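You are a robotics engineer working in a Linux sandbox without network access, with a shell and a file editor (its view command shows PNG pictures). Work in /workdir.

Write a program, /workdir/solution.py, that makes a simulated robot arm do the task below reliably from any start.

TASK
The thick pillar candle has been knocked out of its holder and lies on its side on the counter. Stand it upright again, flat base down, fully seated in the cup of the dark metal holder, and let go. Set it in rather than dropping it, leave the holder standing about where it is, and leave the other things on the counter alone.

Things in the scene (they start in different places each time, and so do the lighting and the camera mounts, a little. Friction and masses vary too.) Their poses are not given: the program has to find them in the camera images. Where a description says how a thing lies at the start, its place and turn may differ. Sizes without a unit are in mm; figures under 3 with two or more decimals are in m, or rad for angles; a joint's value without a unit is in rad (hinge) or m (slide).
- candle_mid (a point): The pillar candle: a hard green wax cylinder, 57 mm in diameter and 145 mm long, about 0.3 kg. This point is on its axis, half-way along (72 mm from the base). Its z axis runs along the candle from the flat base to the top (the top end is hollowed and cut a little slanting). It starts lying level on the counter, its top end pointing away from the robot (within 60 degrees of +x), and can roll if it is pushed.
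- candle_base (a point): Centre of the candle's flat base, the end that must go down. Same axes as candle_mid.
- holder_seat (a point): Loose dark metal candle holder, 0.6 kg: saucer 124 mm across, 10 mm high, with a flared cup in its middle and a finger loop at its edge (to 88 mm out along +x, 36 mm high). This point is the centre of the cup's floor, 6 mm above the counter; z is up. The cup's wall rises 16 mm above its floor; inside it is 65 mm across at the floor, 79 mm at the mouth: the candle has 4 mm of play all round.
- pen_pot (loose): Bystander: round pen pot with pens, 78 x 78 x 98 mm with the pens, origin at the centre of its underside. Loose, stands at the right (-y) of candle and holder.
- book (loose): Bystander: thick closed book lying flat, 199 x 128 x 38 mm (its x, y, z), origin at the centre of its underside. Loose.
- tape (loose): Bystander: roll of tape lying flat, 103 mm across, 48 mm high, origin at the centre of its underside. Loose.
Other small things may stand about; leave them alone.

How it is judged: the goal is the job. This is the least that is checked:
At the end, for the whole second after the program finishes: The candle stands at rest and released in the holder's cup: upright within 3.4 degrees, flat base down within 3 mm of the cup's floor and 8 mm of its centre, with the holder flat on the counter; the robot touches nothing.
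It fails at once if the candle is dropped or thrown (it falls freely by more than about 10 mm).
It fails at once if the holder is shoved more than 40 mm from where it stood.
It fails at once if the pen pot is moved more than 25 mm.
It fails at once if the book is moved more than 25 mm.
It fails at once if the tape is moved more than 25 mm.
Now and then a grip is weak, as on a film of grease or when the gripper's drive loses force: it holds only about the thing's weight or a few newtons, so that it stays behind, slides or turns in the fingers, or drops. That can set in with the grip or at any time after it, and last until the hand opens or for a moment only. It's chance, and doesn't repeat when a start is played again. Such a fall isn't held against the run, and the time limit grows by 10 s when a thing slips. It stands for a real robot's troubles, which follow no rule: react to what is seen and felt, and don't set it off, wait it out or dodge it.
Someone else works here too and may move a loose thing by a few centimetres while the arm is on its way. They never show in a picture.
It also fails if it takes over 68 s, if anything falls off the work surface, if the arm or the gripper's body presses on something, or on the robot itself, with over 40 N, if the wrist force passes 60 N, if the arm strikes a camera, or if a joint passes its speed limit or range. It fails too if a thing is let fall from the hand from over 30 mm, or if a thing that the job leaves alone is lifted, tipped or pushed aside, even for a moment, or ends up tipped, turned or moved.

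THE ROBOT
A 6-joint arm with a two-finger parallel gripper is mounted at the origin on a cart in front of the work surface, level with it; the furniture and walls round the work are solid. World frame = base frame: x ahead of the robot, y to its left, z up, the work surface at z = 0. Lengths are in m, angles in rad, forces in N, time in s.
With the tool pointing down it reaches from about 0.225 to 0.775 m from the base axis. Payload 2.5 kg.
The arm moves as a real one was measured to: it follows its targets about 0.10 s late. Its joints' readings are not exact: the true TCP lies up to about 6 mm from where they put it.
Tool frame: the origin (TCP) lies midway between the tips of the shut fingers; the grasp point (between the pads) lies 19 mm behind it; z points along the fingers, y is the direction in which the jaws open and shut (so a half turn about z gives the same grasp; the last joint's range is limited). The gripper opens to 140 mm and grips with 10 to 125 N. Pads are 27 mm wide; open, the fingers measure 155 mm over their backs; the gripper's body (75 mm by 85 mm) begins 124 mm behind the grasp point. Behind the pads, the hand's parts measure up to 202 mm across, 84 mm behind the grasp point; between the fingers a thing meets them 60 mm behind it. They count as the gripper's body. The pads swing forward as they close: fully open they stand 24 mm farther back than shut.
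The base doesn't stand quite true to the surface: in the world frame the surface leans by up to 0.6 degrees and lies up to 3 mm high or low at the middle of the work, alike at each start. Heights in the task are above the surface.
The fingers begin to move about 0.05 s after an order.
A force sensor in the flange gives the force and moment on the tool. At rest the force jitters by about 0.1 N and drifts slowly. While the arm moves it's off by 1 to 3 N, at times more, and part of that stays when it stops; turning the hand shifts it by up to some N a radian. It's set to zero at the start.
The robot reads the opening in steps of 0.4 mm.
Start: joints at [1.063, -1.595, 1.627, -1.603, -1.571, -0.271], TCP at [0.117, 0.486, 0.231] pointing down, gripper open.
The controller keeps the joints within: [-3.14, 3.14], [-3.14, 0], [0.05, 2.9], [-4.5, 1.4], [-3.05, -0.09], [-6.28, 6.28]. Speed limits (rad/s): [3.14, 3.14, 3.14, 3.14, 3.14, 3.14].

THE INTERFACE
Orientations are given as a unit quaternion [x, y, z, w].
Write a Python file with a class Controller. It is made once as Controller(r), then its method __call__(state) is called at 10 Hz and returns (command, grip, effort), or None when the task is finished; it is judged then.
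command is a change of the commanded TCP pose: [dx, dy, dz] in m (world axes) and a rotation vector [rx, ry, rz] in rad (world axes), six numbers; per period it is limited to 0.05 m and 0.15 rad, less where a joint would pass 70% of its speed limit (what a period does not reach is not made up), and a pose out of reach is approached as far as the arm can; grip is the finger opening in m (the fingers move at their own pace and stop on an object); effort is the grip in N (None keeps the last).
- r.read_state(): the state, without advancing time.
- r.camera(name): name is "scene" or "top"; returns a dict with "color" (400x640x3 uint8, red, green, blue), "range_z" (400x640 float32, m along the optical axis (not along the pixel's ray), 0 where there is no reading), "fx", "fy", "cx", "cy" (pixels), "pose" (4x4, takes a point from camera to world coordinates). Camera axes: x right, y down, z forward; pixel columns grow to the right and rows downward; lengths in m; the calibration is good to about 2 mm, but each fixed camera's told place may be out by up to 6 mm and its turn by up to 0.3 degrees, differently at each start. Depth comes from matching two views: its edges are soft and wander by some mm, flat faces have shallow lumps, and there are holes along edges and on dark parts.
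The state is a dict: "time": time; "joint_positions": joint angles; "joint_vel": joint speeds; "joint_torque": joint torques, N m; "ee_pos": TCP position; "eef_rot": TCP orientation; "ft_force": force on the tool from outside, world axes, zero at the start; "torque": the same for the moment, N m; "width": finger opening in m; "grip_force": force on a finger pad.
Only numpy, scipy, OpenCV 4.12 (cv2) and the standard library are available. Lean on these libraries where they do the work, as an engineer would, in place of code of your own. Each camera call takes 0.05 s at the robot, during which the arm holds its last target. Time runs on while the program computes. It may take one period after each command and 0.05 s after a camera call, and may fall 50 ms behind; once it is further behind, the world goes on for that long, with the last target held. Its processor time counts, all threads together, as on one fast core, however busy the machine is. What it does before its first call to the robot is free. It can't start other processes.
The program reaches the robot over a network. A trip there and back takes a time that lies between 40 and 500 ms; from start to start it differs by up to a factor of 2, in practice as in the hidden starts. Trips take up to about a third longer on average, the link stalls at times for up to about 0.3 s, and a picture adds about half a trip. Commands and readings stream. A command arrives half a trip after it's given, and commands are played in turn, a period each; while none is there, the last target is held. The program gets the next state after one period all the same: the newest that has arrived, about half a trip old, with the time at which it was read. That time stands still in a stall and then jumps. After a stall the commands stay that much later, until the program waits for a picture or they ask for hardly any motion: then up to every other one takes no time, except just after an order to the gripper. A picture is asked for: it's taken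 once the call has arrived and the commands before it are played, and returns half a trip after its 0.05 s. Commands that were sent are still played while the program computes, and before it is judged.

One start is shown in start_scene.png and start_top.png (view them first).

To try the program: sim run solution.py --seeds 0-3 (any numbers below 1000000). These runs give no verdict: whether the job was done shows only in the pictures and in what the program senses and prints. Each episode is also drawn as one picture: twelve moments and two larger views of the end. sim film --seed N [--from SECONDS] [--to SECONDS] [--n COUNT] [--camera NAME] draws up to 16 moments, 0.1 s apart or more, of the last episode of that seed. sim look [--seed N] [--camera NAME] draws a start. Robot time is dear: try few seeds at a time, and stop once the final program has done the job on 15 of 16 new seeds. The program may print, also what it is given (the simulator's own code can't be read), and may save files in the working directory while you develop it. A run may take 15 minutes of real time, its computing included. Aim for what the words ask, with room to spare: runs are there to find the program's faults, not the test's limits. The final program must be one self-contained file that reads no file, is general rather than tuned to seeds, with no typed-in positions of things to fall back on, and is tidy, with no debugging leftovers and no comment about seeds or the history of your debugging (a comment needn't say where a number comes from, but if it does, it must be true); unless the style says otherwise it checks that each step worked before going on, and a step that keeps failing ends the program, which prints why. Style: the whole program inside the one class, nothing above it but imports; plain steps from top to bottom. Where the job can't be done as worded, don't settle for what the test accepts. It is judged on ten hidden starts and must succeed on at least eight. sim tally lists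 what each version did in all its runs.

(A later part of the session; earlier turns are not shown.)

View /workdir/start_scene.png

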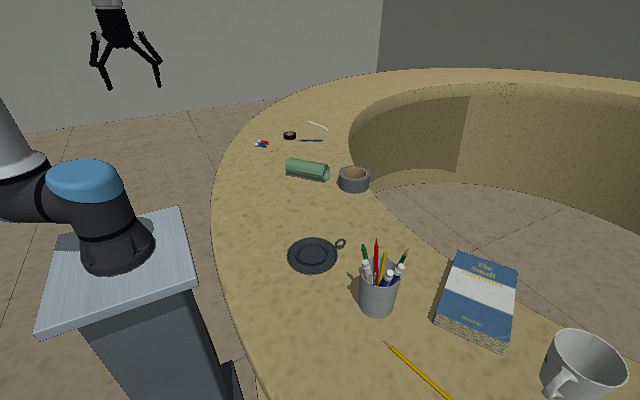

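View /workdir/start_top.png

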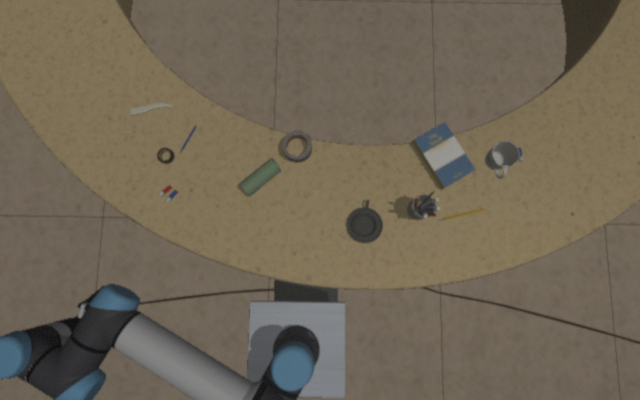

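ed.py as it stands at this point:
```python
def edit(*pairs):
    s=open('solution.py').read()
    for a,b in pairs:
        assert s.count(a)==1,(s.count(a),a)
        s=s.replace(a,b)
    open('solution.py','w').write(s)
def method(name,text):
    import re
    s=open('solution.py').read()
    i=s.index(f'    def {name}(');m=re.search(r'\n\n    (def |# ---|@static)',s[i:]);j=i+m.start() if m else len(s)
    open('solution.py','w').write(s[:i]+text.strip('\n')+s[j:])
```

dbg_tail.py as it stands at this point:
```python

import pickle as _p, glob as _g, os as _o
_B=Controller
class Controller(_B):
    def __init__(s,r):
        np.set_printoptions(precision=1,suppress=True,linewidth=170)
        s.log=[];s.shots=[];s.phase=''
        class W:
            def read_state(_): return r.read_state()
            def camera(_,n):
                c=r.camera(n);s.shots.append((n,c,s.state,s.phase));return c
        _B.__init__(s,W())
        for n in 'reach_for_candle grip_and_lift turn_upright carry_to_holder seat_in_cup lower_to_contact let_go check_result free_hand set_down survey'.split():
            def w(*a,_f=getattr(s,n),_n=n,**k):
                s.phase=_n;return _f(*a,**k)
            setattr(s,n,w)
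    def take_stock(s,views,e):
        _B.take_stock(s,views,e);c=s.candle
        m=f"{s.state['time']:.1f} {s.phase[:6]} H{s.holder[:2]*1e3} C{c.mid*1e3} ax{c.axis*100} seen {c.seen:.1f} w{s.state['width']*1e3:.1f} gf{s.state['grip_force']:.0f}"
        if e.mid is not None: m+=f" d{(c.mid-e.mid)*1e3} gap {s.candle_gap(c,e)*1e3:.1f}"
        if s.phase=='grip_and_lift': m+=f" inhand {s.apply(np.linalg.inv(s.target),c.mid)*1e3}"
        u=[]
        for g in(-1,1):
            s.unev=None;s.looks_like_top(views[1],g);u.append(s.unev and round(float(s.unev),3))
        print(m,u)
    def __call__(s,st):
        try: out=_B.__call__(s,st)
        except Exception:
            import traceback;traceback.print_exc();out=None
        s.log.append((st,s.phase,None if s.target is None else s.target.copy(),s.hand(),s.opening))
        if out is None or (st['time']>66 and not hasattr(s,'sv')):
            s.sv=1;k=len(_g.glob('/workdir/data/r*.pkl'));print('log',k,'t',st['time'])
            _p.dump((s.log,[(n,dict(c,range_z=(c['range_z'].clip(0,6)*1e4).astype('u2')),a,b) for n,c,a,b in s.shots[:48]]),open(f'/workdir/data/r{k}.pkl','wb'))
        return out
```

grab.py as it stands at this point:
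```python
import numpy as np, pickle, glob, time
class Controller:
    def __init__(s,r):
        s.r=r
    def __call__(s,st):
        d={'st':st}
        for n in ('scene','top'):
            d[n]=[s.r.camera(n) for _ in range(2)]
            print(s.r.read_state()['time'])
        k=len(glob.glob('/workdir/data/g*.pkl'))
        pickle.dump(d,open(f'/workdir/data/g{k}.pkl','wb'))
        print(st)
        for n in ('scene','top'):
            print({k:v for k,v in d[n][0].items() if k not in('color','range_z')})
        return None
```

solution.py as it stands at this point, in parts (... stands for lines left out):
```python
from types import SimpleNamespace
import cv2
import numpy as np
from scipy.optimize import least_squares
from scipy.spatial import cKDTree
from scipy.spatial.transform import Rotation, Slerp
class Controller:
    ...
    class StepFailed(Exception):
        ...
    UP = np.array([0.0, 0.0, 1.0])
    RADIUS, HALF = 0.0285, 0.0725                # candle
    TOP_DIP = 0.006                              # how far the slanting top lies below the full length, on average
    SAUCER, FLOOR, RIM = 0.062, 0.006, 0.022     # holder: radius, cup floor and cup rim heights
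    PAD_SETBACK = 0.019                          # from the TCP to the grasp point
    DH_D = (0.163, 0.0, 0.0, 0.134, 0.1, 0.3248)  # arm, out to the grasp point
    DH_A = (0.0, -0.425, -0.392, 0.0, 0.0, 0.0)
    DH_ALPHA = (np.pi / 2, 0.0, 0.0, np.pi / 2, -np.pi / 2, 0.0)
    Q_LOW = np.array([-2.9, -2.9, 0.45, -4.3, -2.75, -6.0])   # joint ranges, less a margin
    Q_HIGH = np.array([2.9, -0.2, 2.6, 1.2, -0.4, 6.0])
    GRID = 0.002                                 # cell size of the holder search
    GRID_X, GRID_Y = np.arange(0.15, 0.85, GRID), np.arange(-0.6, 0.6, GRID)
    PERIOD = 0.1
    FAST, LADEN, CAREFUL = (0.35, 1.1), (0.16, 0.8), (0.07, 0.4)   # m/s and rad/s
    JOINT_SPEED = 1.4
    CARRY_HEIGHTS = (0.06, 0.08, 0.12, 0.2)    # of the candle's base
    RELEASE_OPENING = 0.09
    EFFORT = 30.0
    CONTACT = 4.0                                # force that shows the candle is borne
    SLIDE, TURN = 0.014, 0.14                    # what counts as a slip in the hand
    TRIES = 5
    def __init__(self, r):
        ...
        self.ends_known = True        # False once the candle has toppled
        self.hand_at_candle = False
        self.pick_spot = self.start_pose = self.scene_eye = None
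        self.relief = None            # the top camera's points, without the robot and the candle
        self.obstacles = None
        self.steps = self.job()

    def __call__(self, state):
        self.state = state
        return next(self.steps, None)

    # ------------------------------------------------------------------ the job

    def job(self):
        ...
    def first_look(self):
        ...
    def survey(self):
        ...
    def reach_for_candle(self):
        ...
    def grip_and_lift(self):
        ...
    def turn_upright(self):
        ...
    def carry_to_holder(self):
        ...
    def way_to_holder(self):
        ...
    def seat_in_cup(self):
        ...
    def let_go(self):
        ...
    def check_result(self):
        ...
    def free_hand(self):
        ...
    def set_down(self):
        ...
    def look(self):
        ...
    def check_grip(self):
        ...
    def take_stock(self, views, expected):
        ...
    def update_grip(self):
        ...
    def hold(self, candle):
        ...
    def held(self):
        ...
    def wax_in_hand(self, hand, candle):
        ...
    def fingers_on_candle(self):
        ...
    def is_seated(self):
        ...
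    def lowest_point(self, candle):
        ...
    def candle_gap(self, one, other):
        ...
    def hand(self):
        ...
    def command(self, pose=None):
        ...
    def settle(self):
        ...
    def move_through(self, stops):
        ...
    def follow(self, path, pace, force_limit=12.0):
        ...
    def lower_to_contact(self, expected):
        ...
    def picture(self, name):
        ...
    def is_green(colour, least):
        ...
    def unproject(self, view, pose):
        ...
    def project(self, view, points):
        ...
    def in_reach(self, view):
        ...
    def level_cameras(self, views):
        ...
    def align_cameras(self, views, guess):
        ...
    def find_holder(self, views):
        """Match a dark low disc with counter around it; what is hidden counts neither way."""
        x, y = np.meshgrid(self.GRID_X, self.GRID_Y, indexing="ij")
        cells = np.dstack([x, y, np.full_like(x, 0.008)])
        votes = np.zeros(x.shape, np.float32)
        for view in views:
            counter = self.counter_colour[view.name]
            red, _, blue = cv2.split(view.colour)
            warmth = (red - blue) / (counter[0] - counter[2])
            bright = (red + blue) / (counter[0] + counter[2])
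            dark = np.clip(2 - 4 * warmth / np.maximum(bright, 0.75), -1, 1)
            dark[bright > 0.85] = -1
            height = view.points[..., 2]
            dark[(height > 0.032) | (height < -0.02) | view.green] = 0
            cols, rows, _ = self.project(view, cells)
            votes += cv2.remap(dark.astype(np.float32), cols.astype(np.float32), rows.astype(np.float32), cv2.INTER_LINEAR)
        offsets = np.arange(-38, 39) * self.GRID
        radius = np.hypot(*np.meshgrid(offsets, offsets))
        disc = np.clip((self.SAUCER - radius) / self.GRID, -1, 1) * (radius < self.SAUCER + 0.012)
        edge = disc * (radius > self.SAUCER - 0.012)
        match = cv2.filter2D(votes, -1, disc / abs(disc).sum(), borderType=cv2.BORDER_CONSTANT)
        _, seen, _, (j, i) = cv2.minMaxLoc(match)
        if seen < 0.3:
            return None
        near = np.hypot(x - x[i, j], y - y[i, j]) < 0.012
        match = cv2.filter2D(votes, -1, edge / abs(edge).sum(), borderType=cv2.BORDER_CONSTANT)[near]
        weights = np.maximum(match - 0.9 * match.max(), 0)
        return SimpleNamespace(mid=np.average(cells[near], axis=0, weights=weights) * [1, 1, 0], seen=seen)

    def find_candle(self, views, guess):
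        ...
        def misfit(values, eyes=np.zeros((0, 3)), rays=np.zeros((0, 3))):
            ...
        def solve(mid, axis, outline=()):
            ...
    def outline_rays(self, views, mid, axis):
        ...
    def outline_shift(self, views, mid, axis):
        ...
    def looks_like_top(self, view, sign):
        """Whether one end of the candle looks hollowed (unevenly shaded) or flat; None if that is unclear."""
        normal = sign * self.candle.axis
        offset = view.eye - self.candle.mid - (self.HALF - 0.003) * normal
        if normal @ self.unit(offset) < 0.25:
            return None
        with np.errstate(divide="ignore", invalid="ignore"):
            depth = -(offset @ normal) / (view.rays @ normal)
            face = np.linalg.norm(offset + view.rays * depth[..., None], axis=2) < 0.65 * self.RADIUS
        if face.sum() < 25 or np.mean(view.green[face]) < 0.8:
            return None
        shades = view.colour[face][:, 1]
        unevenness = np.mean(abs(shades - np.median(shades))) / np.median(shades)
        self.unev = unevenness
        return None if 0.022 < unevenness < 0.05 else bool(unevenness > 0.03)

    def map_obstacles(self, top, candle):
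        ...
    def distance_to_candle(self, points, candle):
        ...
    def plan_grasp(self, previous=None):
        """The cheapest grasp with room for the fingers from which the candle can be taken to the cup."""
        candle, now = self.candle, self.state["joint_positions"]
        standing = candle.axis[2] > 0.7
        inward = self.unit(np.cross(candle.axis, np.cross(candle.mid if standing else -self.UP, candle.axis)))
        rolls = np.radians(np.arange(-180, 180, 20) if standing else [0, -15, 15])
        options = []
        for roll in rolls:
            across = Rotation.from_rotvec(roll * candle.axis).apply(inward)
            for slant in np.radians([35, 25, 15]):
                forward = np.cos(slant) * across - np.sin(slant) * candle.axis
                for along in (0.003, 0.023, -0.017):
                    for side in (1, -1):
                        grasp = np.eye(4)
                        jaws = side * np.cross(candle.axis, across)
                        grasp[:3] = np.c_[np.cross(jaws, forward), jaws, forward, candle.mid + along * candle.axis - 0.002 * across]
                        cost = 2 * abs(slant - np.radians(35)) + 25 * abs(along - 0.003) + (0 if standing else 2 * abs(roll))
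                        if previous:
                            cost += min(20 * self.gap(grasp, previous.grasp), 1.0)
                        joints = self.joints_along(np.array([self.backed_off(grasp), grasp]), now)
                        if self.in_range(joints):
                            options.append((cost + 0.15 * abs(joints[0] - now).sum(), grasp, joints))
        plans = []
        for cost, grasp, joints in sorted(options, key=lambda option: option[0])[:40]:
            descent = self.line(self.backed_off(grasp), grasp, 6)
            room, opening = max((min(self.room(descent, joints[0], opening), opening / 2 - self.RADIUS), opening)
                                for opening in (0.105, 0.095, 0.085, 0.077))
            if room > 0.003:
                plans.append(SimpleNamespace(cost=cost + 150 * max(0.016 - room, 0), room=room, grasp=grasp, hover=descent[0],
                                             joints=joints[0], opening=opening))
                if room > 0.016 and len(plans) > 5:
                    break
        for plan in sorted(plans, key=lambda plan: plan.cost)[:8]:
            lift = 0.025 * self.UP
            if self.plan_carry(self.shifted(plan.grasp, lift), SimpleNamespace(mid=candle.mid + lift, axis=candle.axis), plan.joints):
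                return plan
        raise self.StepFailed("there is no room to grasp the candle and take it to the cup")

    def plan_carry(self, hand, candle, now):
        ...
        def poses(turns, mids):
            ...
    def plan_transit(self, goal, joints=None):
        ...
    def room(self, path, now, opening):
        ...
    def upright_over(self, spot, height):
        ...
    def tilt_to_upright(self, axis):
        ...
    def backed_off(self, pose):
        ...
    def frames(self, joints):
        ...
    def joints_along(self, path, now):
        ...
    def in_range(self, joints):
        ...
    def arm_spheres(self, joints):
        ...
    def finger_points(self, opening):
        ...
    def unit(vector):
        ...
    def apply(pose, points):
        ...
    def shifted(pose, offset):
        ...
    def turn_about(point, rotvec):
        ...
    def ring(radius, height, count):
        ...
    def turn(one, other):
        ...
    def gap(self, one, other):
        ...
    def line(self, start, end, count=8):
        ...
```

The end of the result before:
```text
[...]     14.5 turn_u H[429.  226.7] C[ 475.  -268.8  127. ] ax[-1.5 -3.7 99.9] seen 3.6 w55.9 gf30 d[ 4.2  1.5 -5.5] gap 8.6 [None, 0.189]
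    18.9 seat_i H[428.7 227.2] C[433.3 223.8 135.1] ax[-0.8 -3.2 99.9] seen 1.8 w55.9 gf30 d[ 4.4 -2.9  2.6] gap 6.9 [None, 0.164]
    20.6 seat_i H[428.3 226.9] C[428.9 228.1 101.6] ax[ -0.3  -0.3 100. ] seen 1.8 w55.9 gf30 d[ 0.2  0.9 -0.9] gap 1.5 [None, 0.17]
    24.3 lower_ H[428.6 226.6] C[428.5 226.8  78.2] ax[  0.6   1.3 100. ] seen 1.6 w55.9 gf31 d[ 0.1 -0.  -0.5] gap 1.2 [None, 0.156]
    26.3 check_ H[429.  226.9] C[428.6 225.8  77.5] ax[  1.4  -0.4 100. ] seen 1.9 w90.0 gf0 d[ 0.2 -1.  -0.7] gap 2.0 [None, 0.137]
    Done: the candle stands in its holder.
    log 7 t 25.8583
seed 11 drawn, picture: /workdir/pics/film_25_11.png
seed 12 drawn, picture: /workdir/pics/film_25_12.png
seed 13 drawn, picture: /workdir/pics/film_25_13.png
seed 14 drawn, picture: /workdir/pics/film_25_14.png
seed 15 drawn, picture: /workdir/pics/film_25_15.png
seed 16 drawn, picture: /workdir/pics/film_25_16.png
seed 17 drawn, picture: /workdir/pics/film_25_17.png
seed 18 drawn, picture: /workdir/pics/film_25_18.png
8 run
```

```bash
cd /workdir; python3 - <<'E'
from ed import *
edit(("""        self.unev = unevenness
        return None if 0.022 < unevenness < 0.05 else bool(unevenness > 0.03)""","""        if 0.018 < unevenness < 0.075:
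            return None
        return bool(unevenness >= 0.075)"""),
("""        x, y = np.meshgrid(self.GRID_X, self.GRID_Y, indexing="ij")
""","""        low, high = ((0.15, -0.6), (0.85, 0.6)) if self.holder is None else (self.holder - 0.14, self.holder + 0.14)
        x, y = np.mgrid[low[0]:high[0]:self.GRID, low[1]:high[1]:self.GRID]
"""),
("    GRID_X, GRID_Y = np.arange(0.15, 0.85, GRID), np.arange(-0.6, 0.6, GRID)\n",""),
("(0.003, 0.023, -0.017)","(0.003, 0.023, -0.017, 0.04)"),
("[0, -15, 15]","[0, -15, 15, -30, 30]"),
("[:40]","[:80]"),
)
s=open('dbg_tail.py').read()
i=s.index("        u=[]");j=s.index("    def __call__")
s=s[:i]+"        print(m,[s.looks_like_top(views[1],g) for g in(-1,1)])\n"+s[j:]
s=s.replace("        s.log.append(","""        if out is not None and FAULT:
            ph,n0,n1,w=FAULT
            if s.phase==ph or hasattr(s,'n'):
                s.n=getattr(s,'n',0)+1
                if s.n==n0: print('INJECT',st['time'])
                if n0<=s.n<n1 and out[1]==0: out=(out[0],w,10)
        s.log.append(""")
open('dbg_tail.py','w').write(s)
E
cat > go.sh <<'E'
(cat solution.py; echo "FAULT=${2:-None}"; cat dbg_tail.py) > dbg.py; sim run dbg.py --seeds $1 | cut -c1-170
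E
cat > t7.py <<'E'
import numpy as np,pickle,time
from solution import Controller
from types import SimpleNamespace as N
np.set_printoptions(precision=2,suppress=True,linewidth=160)
class R:
    def __init__(s,d): s.d=d;s.i=0
    def camera(s,n): return s.d[n][s.i]
rng=np.random.default_rng(0);n=0;T=[]
for k in range(6):
    d=pickle.load(open(f'data/g{k}.pkl','rb'));c=Controller(R(d));c.state=d['st'];c.first_look()
    for i in range(25):
        a=rng.uniform(-np.pi,np.pi);p=rng.uniform([.33,-.3],[.64,.3]);up=i%4==0
        c.candle=N(mid=np.r_[p,.0725 if up else .0285],axis=c.unit(np.array([.01,0,1.])) if up else np.array([np.cos(a),np.sin(a),0]))
        gap=c.obstacles.query(c.wax_in_hand(np.eye(4),c.candle))[0].min()
        if gap<.005: continue
        n+=1;t=time.time()
        try: pl=c.plan_grasp();c.opening=pl.opening;c.plan_transit(pl.hover,pl.joints)
        except c.StepFailed as e: print(k,p,up,round(np.degrees(a)),'gap',round(gap,3),e,round(time.time()-t,1))
        T.append(time.time()-t)
print(n,np.percentile(T,[50,90,100]))
E
OMP_NUM_THREADS=1 python3 t7.py
```

```bash
cd /workdir; rm data/r*.pkl; sh go.sh 20 "('turn_upright',14,18,.075)"; sh go.sh 21 "('carry_to_holder',12,13,.066)"; sh go.sh 22 "('grip_and_lift',7,12,.0585)"
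```

```text
0 [0.4  0.07] False 140 gap 0.022 there is no clear way for the hand 0.2
111 [0.3  0.59 1.36]
```

```text
seed 20: ran (39.66 s, 1.08 s of it while the program computed)
  peaks (forces smoothed over 0.04 s; joint_speed as a share of its limit): {'wrist_N': 5.94, 'joint_speed': 0.41}; upsets: ['candle was moved 26 mm at 3.7 s']
  printed:
    0.0  H[396.6 256.6] C[ 573.7 -165.2   28. ] ax[99.5  9.5  1. ] seen 3.1 w139.9 gf0 [False, None]
    5.0 reach_ H[396.7 256.9] C[ 552.3 -149.9   28.9] ax[99.4 10.9  0.4] seen 2.3 w105.1 gf0 d[-21.4  15.3   0.9] gap 27.0 [None, None]
    6.4 reach_ H[396.9 256.7] C[ 552.4 -150.1   29.2] ax[99.5 10.2  1. ] seen 2.2 w105.1 gf0 d[ 0.1 -0.2  0.3] gap 1.1 [None, None]
    9.2 reach_ H[396.8 256.2] C[ 552.9 -149.3   29.1] ax[99.4 11.   0.6] seen 2.5 w105.1 gf0 d[ 0.4  0.7 -0.1] gap 1.5 [None, None]
    11.4 grip_a H[396.8 256.3] C[ 550.5 -155.1   53.1] ax[99.5 10.1  0.9] seen 2.2 w55.9 gf30 d[-2.3 -5.8 -1. ] gap 6.3 inhand [-2.7  4.8  5.7] [None, None]
    INJECT 12.7083
    Try 1 failed at 13.0 s: the candle fell from the hand.
    15.2 survey H[396.8 256.2] C[ 579.3 -177.9   29.2] ax[ 79.3 -60.9   0.7] seen 2.4 w90.0 gf0 d[  28.7  -22.8 -102.3] gap 163.9 [None, None]
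    17.5 reach_ H[396.3 256.4] C[ 579.1 -177.5   28.4] ax[ 78.6 -61.8   1.1] seen 3.3 w105.1 gf0 d[-0.2  0.4 -0.8] gap 1.6 [None, None]
    20.4 reach_ H[396.6 256.9] C[ 579.9 -176.5   27.9] ax[ 79.1 -61.1   0.4] seen 2.5 w105.1 gf0 d[ 0.9  1.  -0.5] gap 2.2 [None, None]
    22.5 grip_a H[396.7 256.8] C[ 576.2 -178.5   52.7] ax[ 78.3 -62.1   0.2] seen 2.7 w55.6 gf30 d[-3.8 -2.  -0.2] gap 4.6 inhand [-2.3  2.6  4.9] [None, None]
    25.9 turn_u H[396.6 256.5] C[ 584.4 -188.8  134.4] ax[ -0.3  -1.4 100. ] seen 2.9 w55.6 gf30 d[  8.2 -10.3   1.9] gap 14.0 [None, True]
    30.3 seat_i H[396.6 256.7] C[393.2 256.2 130.5] ax[-1.8 -5.2 99.8] seen 2.1 w55.6 gf30 d[-3.4 -0.2 -2. ] gap 6.5 [None, None]
    32.0 seat_i H[396.6 256.1] C[397.  257.  102.9] ax[ -1.3  -1.1 100. ] seen 1.9 w55.6 gf30 d[0.3 0.3 0.4] gap 1.8 [None, None]
    36.0 lower_ H[396.6 256.1] C[397.  256.6  80.9] ax[ -0.1   0.4 100. ] seen 1.9 w55.6 gf31 d[0.4 0.5 2.1] gap 2.2 [None, True]
    38.2 check_ H[396.8 256.5] C[397.7 256.9  79.4] ax[  1.   -0.9 100. ] seen 2.1 w90.0 gf0 d[ 0.7  0.2 -1.5] gap 2.2 [None, True]
    Done: the candle stands in its holder.
    log 0 t 37.675
seed 20 drawn, picture: /workdir/pics/film_26_20.png
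1 run
seed 21: ran (34.46 s, 1.02 s of it while the program computed)
  peaks (forces smoothed over 0.04 s; joint_speed as a share of its limit): {'wrist_N': 6.86, 'joint_speed': 0.29}
  printed:
    0.0  H[ 533.6 -176.3] C[513.7 181.3  27.4] ax[ 77.8 -62.8   0.9] seen 2.3 w139.9 gf0 [None, None]
    4.0 reach_ H[ 533.5 -176.5] C[513.9 181.6  27.7] ax[ 79.7 -60.4   0.7] seen 2.2 w105.1 gf0 d[0.2 0.3 0.3] gap 2.6 [None, None]
    6.7 reach_ H[ 533.5 -176.3] C[513.5 179.6  28.5] ax[ 77.9 -62.7   2. ] seen 1.4 w105.1 gf0 d[-0.4 -2.   0.8] gap 4.4 [None, None]
    8.8 grip_a H[ 533.5 -176.3] C[515.6 186.   52.6] ax[ 79.3 -60.9   1.3] seen 1.4 w55.2 gf30 d[ 2.1  6.4 -0.9] gap 7.2 inhand [-2.3 -4.5  4.2] [None, None]
    11.9 turn_u H[ 533.5 -176.4] C[523.4 182.7 141.3] ax[ -1.1  -0.6 100. ] seen 1.6 w55.2 gf30 d[ 7.8 -3.3  8.8] gap 12.7 [None, True]
    INJECT 13.05
    Try 1 failed at 13.3 s: the candle fell from the hand.
    15.5 survey H[ 533.5 -176.4] C[552.1   7.4  73.2] ax[ 1.  -3.6 99.9] seen 2.0 w90.0 gf0 d[ -6.    6.9 -59.3] gap 60.4 [None, True]
    16.9 reach_ H[ 533.5 -176.4] C[552.    6.9  73.7] ax[  1.9  -1.7 100. ] seen 2.0 w94.9 gf0 d[-0.  -0.5  0.5] gap 2.0 [None, True]
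    19.7 reach_ H[ 533.5 -176.4] C[552.5   7.3  73.9] ax[  2.6  -0.8 100. ] seen 2.0 w94.9 gf0 d[0.4 0.4 0.2] gap 1.5 [None, True]
    21.8 grip_a H[ 533.5 -176.4] C[557.7  10.5  96.1] ax[ -0.6  -0.7 100. ] seen 1.9 w56.3 gf32 d[ 5.2  3.1 -2.8] gap 7.9 inhand [-3.5 -6.7  4.7] [None, True]
    23.1 turn_u H[ 533.5 -176.4] C[556.7   9.5 135.2] ax[ -0.3   2.1 100. ] seen 2.0 w56.3 gf32 d[-0.9 -0.9  2.7] gap 3.8 [None, True]
    25.5 seat_i H[ 534.3 -176.5] C[ 533.3 -175.7  130.2] ax[  0.9   0.5 100. ] seen 2.7 w56.3 gf32 d[-0.2  0.6 -2.3] gap 2.5 [None, True]
    27.0 seat_i H[ 534.2 -176.3] C[ 534.4 -176.3  102.6] ax[  0.9   0.6 100. ] seen 2.6 w56.3 gf32 d[0.  0.2 0.1] gap 0.9 [None, True]
    30.8 lower_ H[ 534.  -176.2] C[ 534.6 -176.3   78.3] ax[  0.6   0.2 100. ] seen 2.5 w56.3 gf32 d[ 0.4 -0.  -0.3] gap 0.9 [None, True]
    33.0 check_ H[ 534.  -176.5] C[ 534.1 -177.4   77.5] ax[  0.2  -1.3 100. ] seen 2.6 w90.0 gf0 d[-0.5 -1.1 -0.9] gap 2.2 [None, True]
    Done: the candle stands in its holder.
    log 1 t 32.5167
seed 21 drawn, picture: /workdir/pics/film_27_21.png
1 run
seed 22: ran (34.64 s, 1.12 s of it while the program computed)
  peaks (forces smoothed over 0.04 s; joint_speed as a share of its limit): {'wrist_N': 9.34, 'joint_speed': 0.29}
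  printed:
    0.0  H[518.6 147.1] C[500.3 -11.7  27.8] ax[88.3 47.   2.2] seen 2.4 w139.9 gf0 [False, None]
    4.0 reach_ H[519.  147.5] C[500.3 -11.2  28. ] ax[89.  45.5  3.3] seen 1.5 w105.1 gf0 d[0.  0.5 0.2] gap 1.7 [False, None]
    7.0 reach_ H[519.  146.9] C[500.5 -11.3  28.2] ax[88.3 46.9  2.2] seen 1.4 w105.1 gf0 d[ 0.2 -0.1  0.1] gap 1.6 [False, None]
    INJECT 7.5667
    8.8 grip_a H[518.9 147.2] C[500.7 -13.2  32.3] ax[88.3 46.3  7.4] seen 1.1 w52.2 gf29 d[  0.1  -1.9 -20.8] gap 24.7 inhand [ 9.5  2.  21.1] [False, None]
    Try 1 failed at 8.8 s: the candle slipped as it was lifted.
    9.4 free_h H[519.  147.3] C[499.9 -13.3  32.1] ax[88.5 46.   7.6] seen 1.1 w52.2 gf29 d[-0.8 -0.1 -0.2] gap 1.1 [False, None]
    13.5 survey H[518.8 147.5] C[501.3 -11.   27.4] ax[89.3 44.8  3.7] seen 1.6 w90.0 gf0 d[ 1.4  2.3 -1.1] gap 4.9 [False, None]
    14.7 reach_ H[518.9 147.3] C[500.6 -12.3  28.1] ax[88.9 45.7  2.1] seen 1.5 w105.1 gf0 d[-0.7 -1.3  0.7] gap 2.8 [False, None]
    17.5 reach_ H[518.9 147. ] C[500.9 -12.7  28.4] ax[88.7 46.2  1.7] seen 1.4 w105.1 gf0 d[ 0.3 -0.3  0.3] gap 1.0 [False, None]
    19.4 grip_a H[518.6 147.5] C[499.4 -15.7  54.1] ax[89.3 44.9  1.5] seen 1.2 w55.9 gf30 d[-1.5 -3.   0.7] gap 3.8 inhand [-4.1  2.4  4. ] [False, None]
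    23.4 turn_u H[517.3 146.3] C[503.7 -20.1 139.2] ax[  2.3   0.  100. ] seen 2.3 w55.9 gf30 d[ 4.3 -4.5  6.7] gap 10.0 [None, True]
    25.6 seat_i H[518.8 147.4] C[517.5 148.3 130.8] ax[ -0.2  -2.7 100. ] seen 1.8 w55.9 gf30 d[ 0.2  1.9 -1.7] gap 4.3 [None, True]
    27.1 seat_i H[518.7 147.1] C[519.1 149.  101.3] ax[  0.1  -2.1 100. ] seen 1.7 w55.9 gf30 d[ 0.4  1.5 -1.2] gap 3.3 [None, True]
    31.1 lower_ H[518.7 147.1] C[518.9 146.1  79.1] ax[  0.4  -2.3 100. ] seen 1.7 w55.9 gf30 d[ 0.2 -1.   1.3] gap 3.0 [None, True]
    33.2 check_ H[518.8 146.9] C[518.6 144.2  79.8] ax[ 1.7 -3.6 99.9] seen 1.9 w90.0 gf0 d[-0.3 -1.9  0.7] gap 4.1 [None, True]
    Done: the candle stands in its holder.
    log 2 t 32.75
seed 22 drawn, picture: /workdir/pics/film_28_22.png
1 run
```

View /workdir/pics/film_26_20.png

```bash
cd /workdir; sed -n 1,330p solution.py
```

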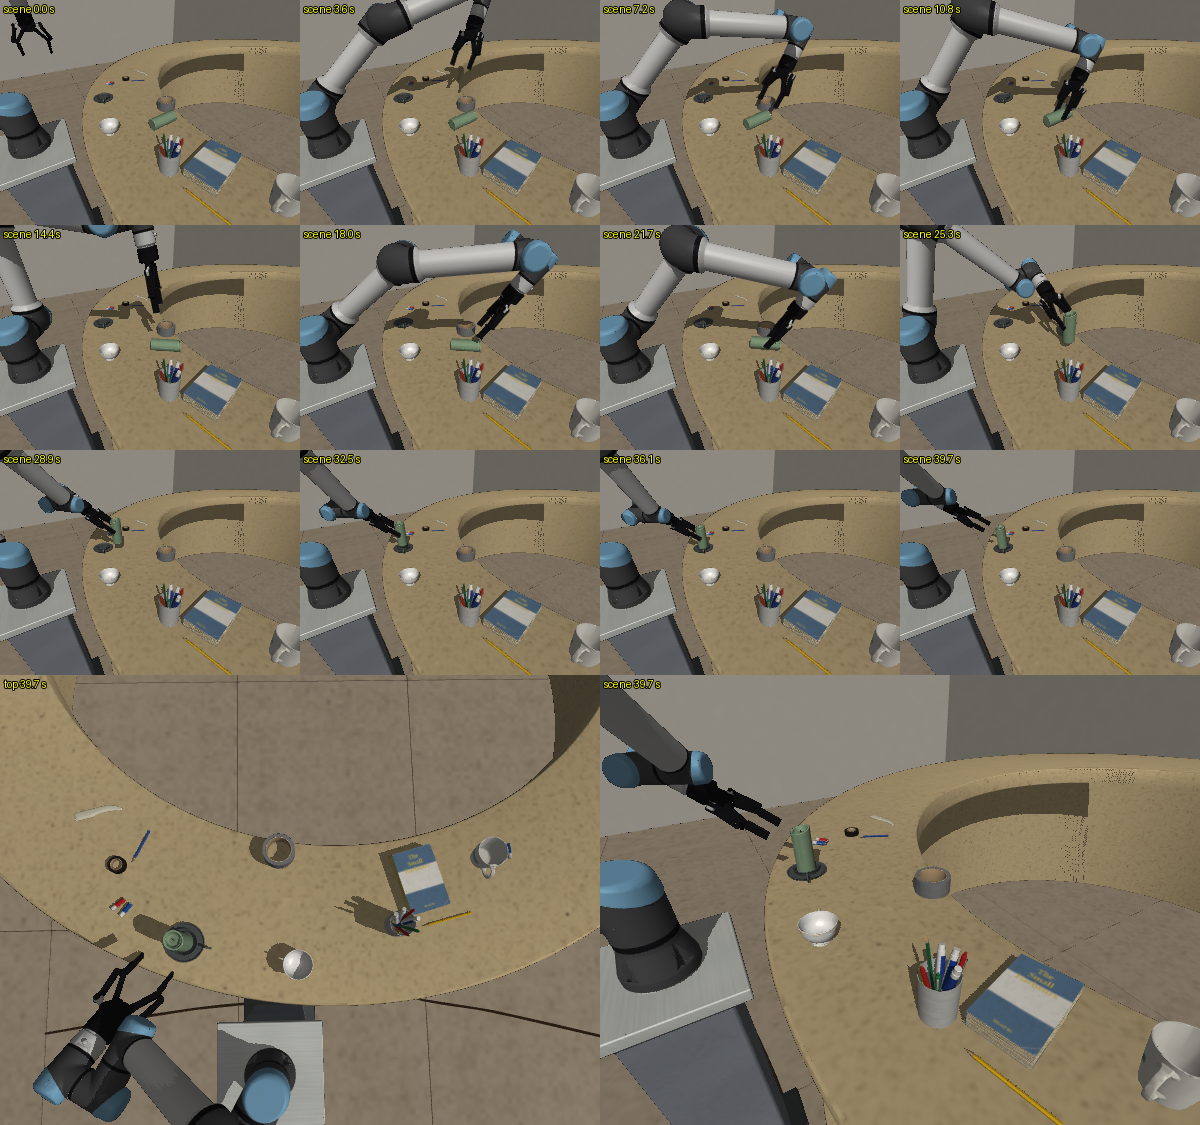

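```text
from types import SimpleNamespace

import cv2
import numpy as np
from scipy.optimize import least_squares
from scipy.spatial import cKDTree
from scipy.spatial.transform import Rotation, Slerp


class Controller:
    """Stands the fallen candle in its holder.

    The hand takes the candle at a slant, so that it still points downward once the candle is
    upright. Poses are 4x4 matrices in the counter frame, in which the counter top is z = 0.
    A hand pose is the tool frame moved back to the grasp point.
    """

    class StepFailed(Exception):
        """A step did not have the effect it should have had."""

    UP = np.array([0.0, 0.0, 1.0])
    RADIUS, HALF = 0.0285, 0.0725                # candle
    TOP_DIP = 0.006                              # how far the slanting top lies below the full length, on average
    SAUCER, FLOOR, RIM = 0.062, 0.006, 0.022     # holder: radius, cup floor and cup rim heights
    PAD_SETBACK = 0.019                          # from the TCP to the grasp point
    DH_D = (0.163, 0.0, 0.0, 0.134, 0.1, 0.3248)  # arm, out to the grasp point
    DH_A = (0.0, -0.425, -0.392, 0.0, 0.0, 0.0)
    DH_ALPHA = (np.pi / 2, 0.0, 0.0, np.pi / 2, -np.pi / 2, 0.0)
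    Q_LOW = np.array([-2.9, -2.9, 0.45, -4.3, -2.75, -6.0])   # joint ranges, less a margin
    Q_HIGH = np.array([2.9, -0.2, 2.6, 1.2, -0.4, 6.0])
    GRID = 0.002                                 # cell size of the holder search
    PERIOD = 0.1
    FAST, LADEN, CAREFUL = (0.35, 1.1), (0.16, 0.8), (0.07, 0.4)   # m/s and rad/s
    JOINT_SPEED = 1.4
    CARRY_HEIGHTS = (0.06, 0.08, 0.12, 0.2)    # of the candle's base
    RELEASE_OPENING = 0.09
    EFFORT = 30.0
    CONTACT = 4.0                                # force that shows the candle is borne
    SLIDE, TURN = 0.014, 0.14                    # what counts as a slip in the hand
    TRIES = 5

    def __init__(self, r):
        self.r = r
        self.state = None
        self.to_counter = np.eye(4)   # world frame to counter frame
        self.camera_fix = {"top": np.eye(4), "scene": np.eye(4)}
        self.counter_colour = {}
        self.target = None            # commanded hand pose
        self.opening = 0.14           # commanded finger opening
        self.holder = None            # centre of the holder, on the counter
        self.candle = None            # .mid and .axis (base to top), as last seen
        self.in_hand = None           # the same in the hand's frame, while it is held
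        self.ends_known = True        # False once the candle has toppled
        self.hand_at_candle = False
        self.pick_spot = self.start_pose = self.scene_eye = None
        self.relief = None            # the top camera's points, without the robot and the candle
        self.obstacles = None
        self.steps = self.job()

    def __call__(self, state):
        self.state = state
        return next(self.steps, None)

    # ------------------------------------------------------------------ the job

    def job(self):
        """Yields one command per period."""
        try:
            self.first_look()
        except self.StepFailed as why:
            print(f"Stopped: {why}.")
            return
        for attempt in range(1, self.TRIES + 1):
            try:
                if attempt > 1:
                    yield from self.free_hand()
                    yield from self.survey()
                if not self.is_seated():
                    yield from self.reach_for_candle()
                    yield from self.grip_and_lift()
                    yield from self.turn_upright()
                    yield from self.carry_to_holder()
                    yield from self.seat_in_cup()
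                    yield from self.let_go()
                    yield from self.check_result()
                print("Done: the candle stands in its holder.")
                return
            except self.StepFailed as why:
                reason = why
                print(f"Try {attempt} failed at {self.state['time']:.1f} s: {why}.")
        print(f"Stopped after {self.TRIES} tries: {reason}.")

    def first_look(self):
        """Calibrate the cameras on the scene, then find the holder and the candle."""
        views = [self.picture(name) for name in self.camera_fix]
        self.level_cameras(views)
        top_away = SimpleNamespace(mid=None, axis=np.array([1.0, 0.0, 0.0]))
        self.align_cameras(views, top_away)
        self.target = self.start_pose = self.hand()
        self.scene_eye = views[1].eye
        self.take_stock(views, top_away)

    def survey(self):
        """Find everything afresh, with the arm out of the way if need be, and work out the candle's ends."""
        before = self.candle
        try:
            views = yield from self.look()
        except self.StepFailed:
            yield from self.follow(self.plan_transit(self.start_pose), self.FAST)
            views = yield from self.look()
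        candle = self.candle
        if abs(candle.axis[2]) > 0.8:
            right_way = candle.axis[2] > 0
        elif candle.axis @ before.axis > 0.7:
            right_way = True
        else:
            # It has toppled: go by the look of an end, else take it that the top fell away from the base.
            self.ends_known = False
            right_way = candle.axis @ (candle.mid - before.mid + self.HALF * before.axis) > 0
            for sign in (1, -1):
                is_top = self.looks_like_top(views[1], sign)
                if is_top is not None:
                    right_way = is_top == (sign > 0)
        if not right_way:
            self.take_stock(views, SimpleNamespace(mid=candle.mid, axis=-candle.axis))

    def reach_for_candle(self):
        """Hover over the candle until a fresh look agrees with the plan, then put the fingers round it."""
        plan = self.plan_grasp()
        for _ in range(4):
            self.opening = plan.opening
            aimed_at = self.candle
            yield from self.follow(self.plan_transit(plan.hover, plan.joints), self.FAST)
            yield from self.look()
            plan = self.plan_grasp(plan)
            if self.gap(plan.hover, self.target) < 0.025 and self.candle_gap(aimed_at, self.candle) < 0.008:
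                break
        else:
            raise self.StepFailed("the candle does not keep still")
        self.opening = plan.opening
        yield from self.follow(self.line(self.target, plan.hover), self.FAST)
        self.hand_at_candle = True
        yield from self.move_through([plan.grasp])
        aimed_at = self.candle
        yield from self.look()
        if self.candle_gap(aimed_at, self.candle) > 0.012:
            raise self.StepFailed("the candle moved as the hand came down")

    def grip_and_lift(self):
        self.opening = 0.0
        for _ in range(30):
            before = self.state["width"]
            yield self.command()
            if self.state["width"] < 0.04 or (self.state["grip_force"] > 1 and abs(self.state["width"] - before) < 0.0005
                                              and self.fingers_on_candle()):
                break
        if not self.fingers_on_candle():
            raise self.StepFailed("the fingers did not close on the candle")
        self.hold(self.candle)
        self.pick_spot = self.candle.mid
        yield from self.follow(self.line(self.target, self.shifted(self.target, 0.025 * self.UP)), self.CAREFUL)
        yield from self.look()
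        if self.update_grip():
            raise self.StepFailed("the candle slipped as it was lifted")

    def turn_upright(self):
        swing, _ = self.way_to_holder()
        yield from self.follow(swing, self.LADEN)
        views = yield from self.look()
        if self.update_grip():
            raise self.StepFailed("the candle slipped as it was turned upright")
        if not self.ends_known and self.looks_like_top(views[1], 1) is False:
            yield from self.follow(swing[::-1], self.LADEN)
            self.in_hand.axis, self.ends_known = -self.in_hand.axis, True
            raise self.StepFailed("the candle was the wrong way up")

    def carry_to_holder(self):
        yield from self.follow(np.vstack(self.way_to_holder()), self.LADEN, force_limit=7.0)

    def way_to_holder(self):
        way = self.plan_carry(self.target, self.held(), self.state["joint_positions"])
        if not way:
            raise self.StepFailed("there is no clear way to the holder")
        return way

    def seat_in_cup(self):
        """Line the base up just over the rim, by sight, then lower it to the cup's floor, by feel."""
        over_rim = self.RIM + 0.008
        lowered = False
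        for _ in range(8):
            yield from self.look()
            self.update_grip()
            if lowered and self.is_seated():
                return
            candle = self.held()
            height = self.lowest_point(candle)
            off_centre = np.linalg.norm((candle.mid - self.HALF * candle.axis - self.holder)[:2])
            if not lowered and off_centre < 0.006 and height < over_rim + 0.005:
                yield from self.move_through([self.upright_over(self.holder, height)])
                yield from self.lower_to_contact(max(height - self.FLOOR, 0))
                lowered = True
                continue
            clear = max(height, over_rim if off_centre < 0.025 else self.CARRY_HEIGHTS[0])
            stops = [self.shifted(self.target, (clear - height) * self.UP), self.upright_over(self.holder, clear)]
            yield from self.move_through(stops + [self.upright_over(self.holder, over_rim)])
            lowered = False
        raise self.StepFailed("the candle could not be seated in the cup")

    def let_go(self):
        """Open the fingers and draw them straight back."""
        if self.in_hand:
            self.candle, self.in_hand = self.held(), None
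        self.opening = self.opening or self.RELEASE_OPENING
        for _ in range(25):
            yield self.command()
            if self.state["width"] > self.opening - 0.004:
                break
        else:
            raise self.StepFailed("the fingers did not open")
        yield from self.follow(self.line(self.target, self.backed_off(self.target)), self.LADEN)
        self.hand_at_candle = False

    def check_result(self):
        yield from self.look()
        if not self.is_seated():
            raise self.StepFailed("the candle is not seated after letting go")

    def free_hand(self):
        """After a failed step: set the candle down if it is still held, and back away."""
        if self.in_hand:
            yield from self.look()
            self.update_grip()
            if self.is_seated():
                yield from self.lower_to_contact(0.0)
            else:
                yield from self.set_down()
        if self.hand_at_candle:
            yield from self.let_go()

    def set_down(self):
        """Rest the held candle on a clear patch of the counter, standing or lying, whichever is nearer."""
        candle = self.held()
        level = self.turn_about(candle.mid, np.cross(candle.axis, self.unit(candle.axis * [1, 1, 0]))) @ self.target
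        lying = self.shifted(level, (self.RADIUS + 0.006 - candle.mid[2]) * self.UP)
        base = candle.mid - self.HALF * candle.axis
        ways = [[self.upright_over(base, max(self.lowest_point(candle), 0.006)), self.upright_over(base, 0.006)],
                [self.upright_over(base, 0.075), self.upright_over(self.pick_spot, 0.075), self.upright_over(self.pick_spot, 0.006)]]
        if candle.axis[2] < 0.7:
            ways.insert(0, [lying])
        for stops in ways:
            wax = self.apply(stops[-1], self.wax_in_hand(self.target, candle))
            if self.obstacles.query(wax)[0].min() > 0.005 and self.room(np.array(stops), self.state["joint_positions"], 0.07) > 0.003:
                yield from self.move_through(stops)
                break
        yield from self.lower_to_contact(self.lowest_point(self.held()))

    # ------------------------------------------------------------------ keeping track

    def look(self):
        """Let the arm come to rest, then update the holder, the candle and the obstacles."""
        yield from self.settle()
        views = [self.picture(name) for name in self.camera_fix]
        self.state = self.r.read_state()
        self.check_grip()
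        self.take_stock(views, self.held() if self.in_hand else self.candle)
        return views

    def check_grip(self):
        if self.in_hand and not self.fingers_on_candle():
            self.candle, self.in_hand = self.held(), None
            raise self.StepFailed("the candle fell from the hand")

    def take_stock(self, views, expected):
        holder = self.find_holder(views)
        if holder:
            self.holder = holder.mid
        if self.holder is None:
            raise self.StepFailed("the holder is not in sight")
        candle = self.find_candle(views, expected)
        if not candle:
            raise self.StepFailed("the candle is not in sight")
        self.candle = candle
        self.map_obstacles(views[0], candle)

    def update_grip(self):
        """Note how the candle, as just seen, sits in the hand; True if it has slid or turned between the pads."""
        before = self.in_hand
        self.hold(self.candle)
        slide = np.linalg.norm((self.in_hand.mid - before.mid)[::2])
        turn = np.linalg.norm(self.in_hand.axis - before.axis)
        if turn < 0.05:
            self.in_hand.axis = self.unit(self.in_hand.axis + before.axis)
        return slide > self.SLIDE or turn > self.TURN

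    def hold(self, candle):
        """Note the candle's pose in the hand's frame; the pads keep its axis square to the jaws."""
        to_hand = np.linalg.inv(self.target)
        axis = self.unit(to_hand[:3, :3] @ candle.axis * [1, 0, 1])
        self.in_hand = SimpleNamespace(mid=self.apply(to_hand, candle.mid), axis=axis)

    def held(self):
        """Where the held candle is when the hand is at its target."""
        return SimpleNamespace(mid=self.apply(self.target, self.in_hand.mid), axis=self.target[:3, :3] @ self.in_hand.axis)

    def wax_in_hand(self, hand, candle):
        """Points on the candle's surface, in the frame of the hand that holds it."""
        discs = [self.ring(self.RADIUS, along, 10) for along in np.linspace(-self.HALF, self.HALF, 7)]
        points = np.vstack(discs + [self.ring(self.RADIUS / 2, -self.HALF, 4)])
        points = candle.mid + Rotation.from_rotvec(-self.tilt_to_upright(candle.axis)).apply(points)
        return self.apply(np.linalg.inv(hand), points)

    def fingers_on_candle(self):
        return abs(self.state["width"] - 2 * self.RADIUS) < 0.007

    def is_seated(self):
        off = self.candle.mid - self.holder - (self.FLOOR + self.HALF) * self.UP
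        return self.candle.axis[2] > np.cos(0.07) and np.linalg.norm(off[:2]) < 0.007 and -0.012 < off[2] < 0.008

    def lowest_point(self, candle):
        rise = min(abs(candle.axis[2]), 1.0)
        return candle.mid[2] - self.HALF * rise - self.RADIUS * np.sqrt(1 - rise ** 2)

    def candle_gap(self, one, other):
        """The larger of the distances between the ends of two candle poses."""
        return max(np.linalg.norm(one.mid - other.mid + end * (one.axis - other.axis)) for end in (-self.HALF, self.HALF))

    def hand(self):
        """The measured hand pose."""
        pose = np.eye(4)
        pose[:3, :3] = Rotation.from_quat(self.state["eef_rot"]).as_matrix()
```

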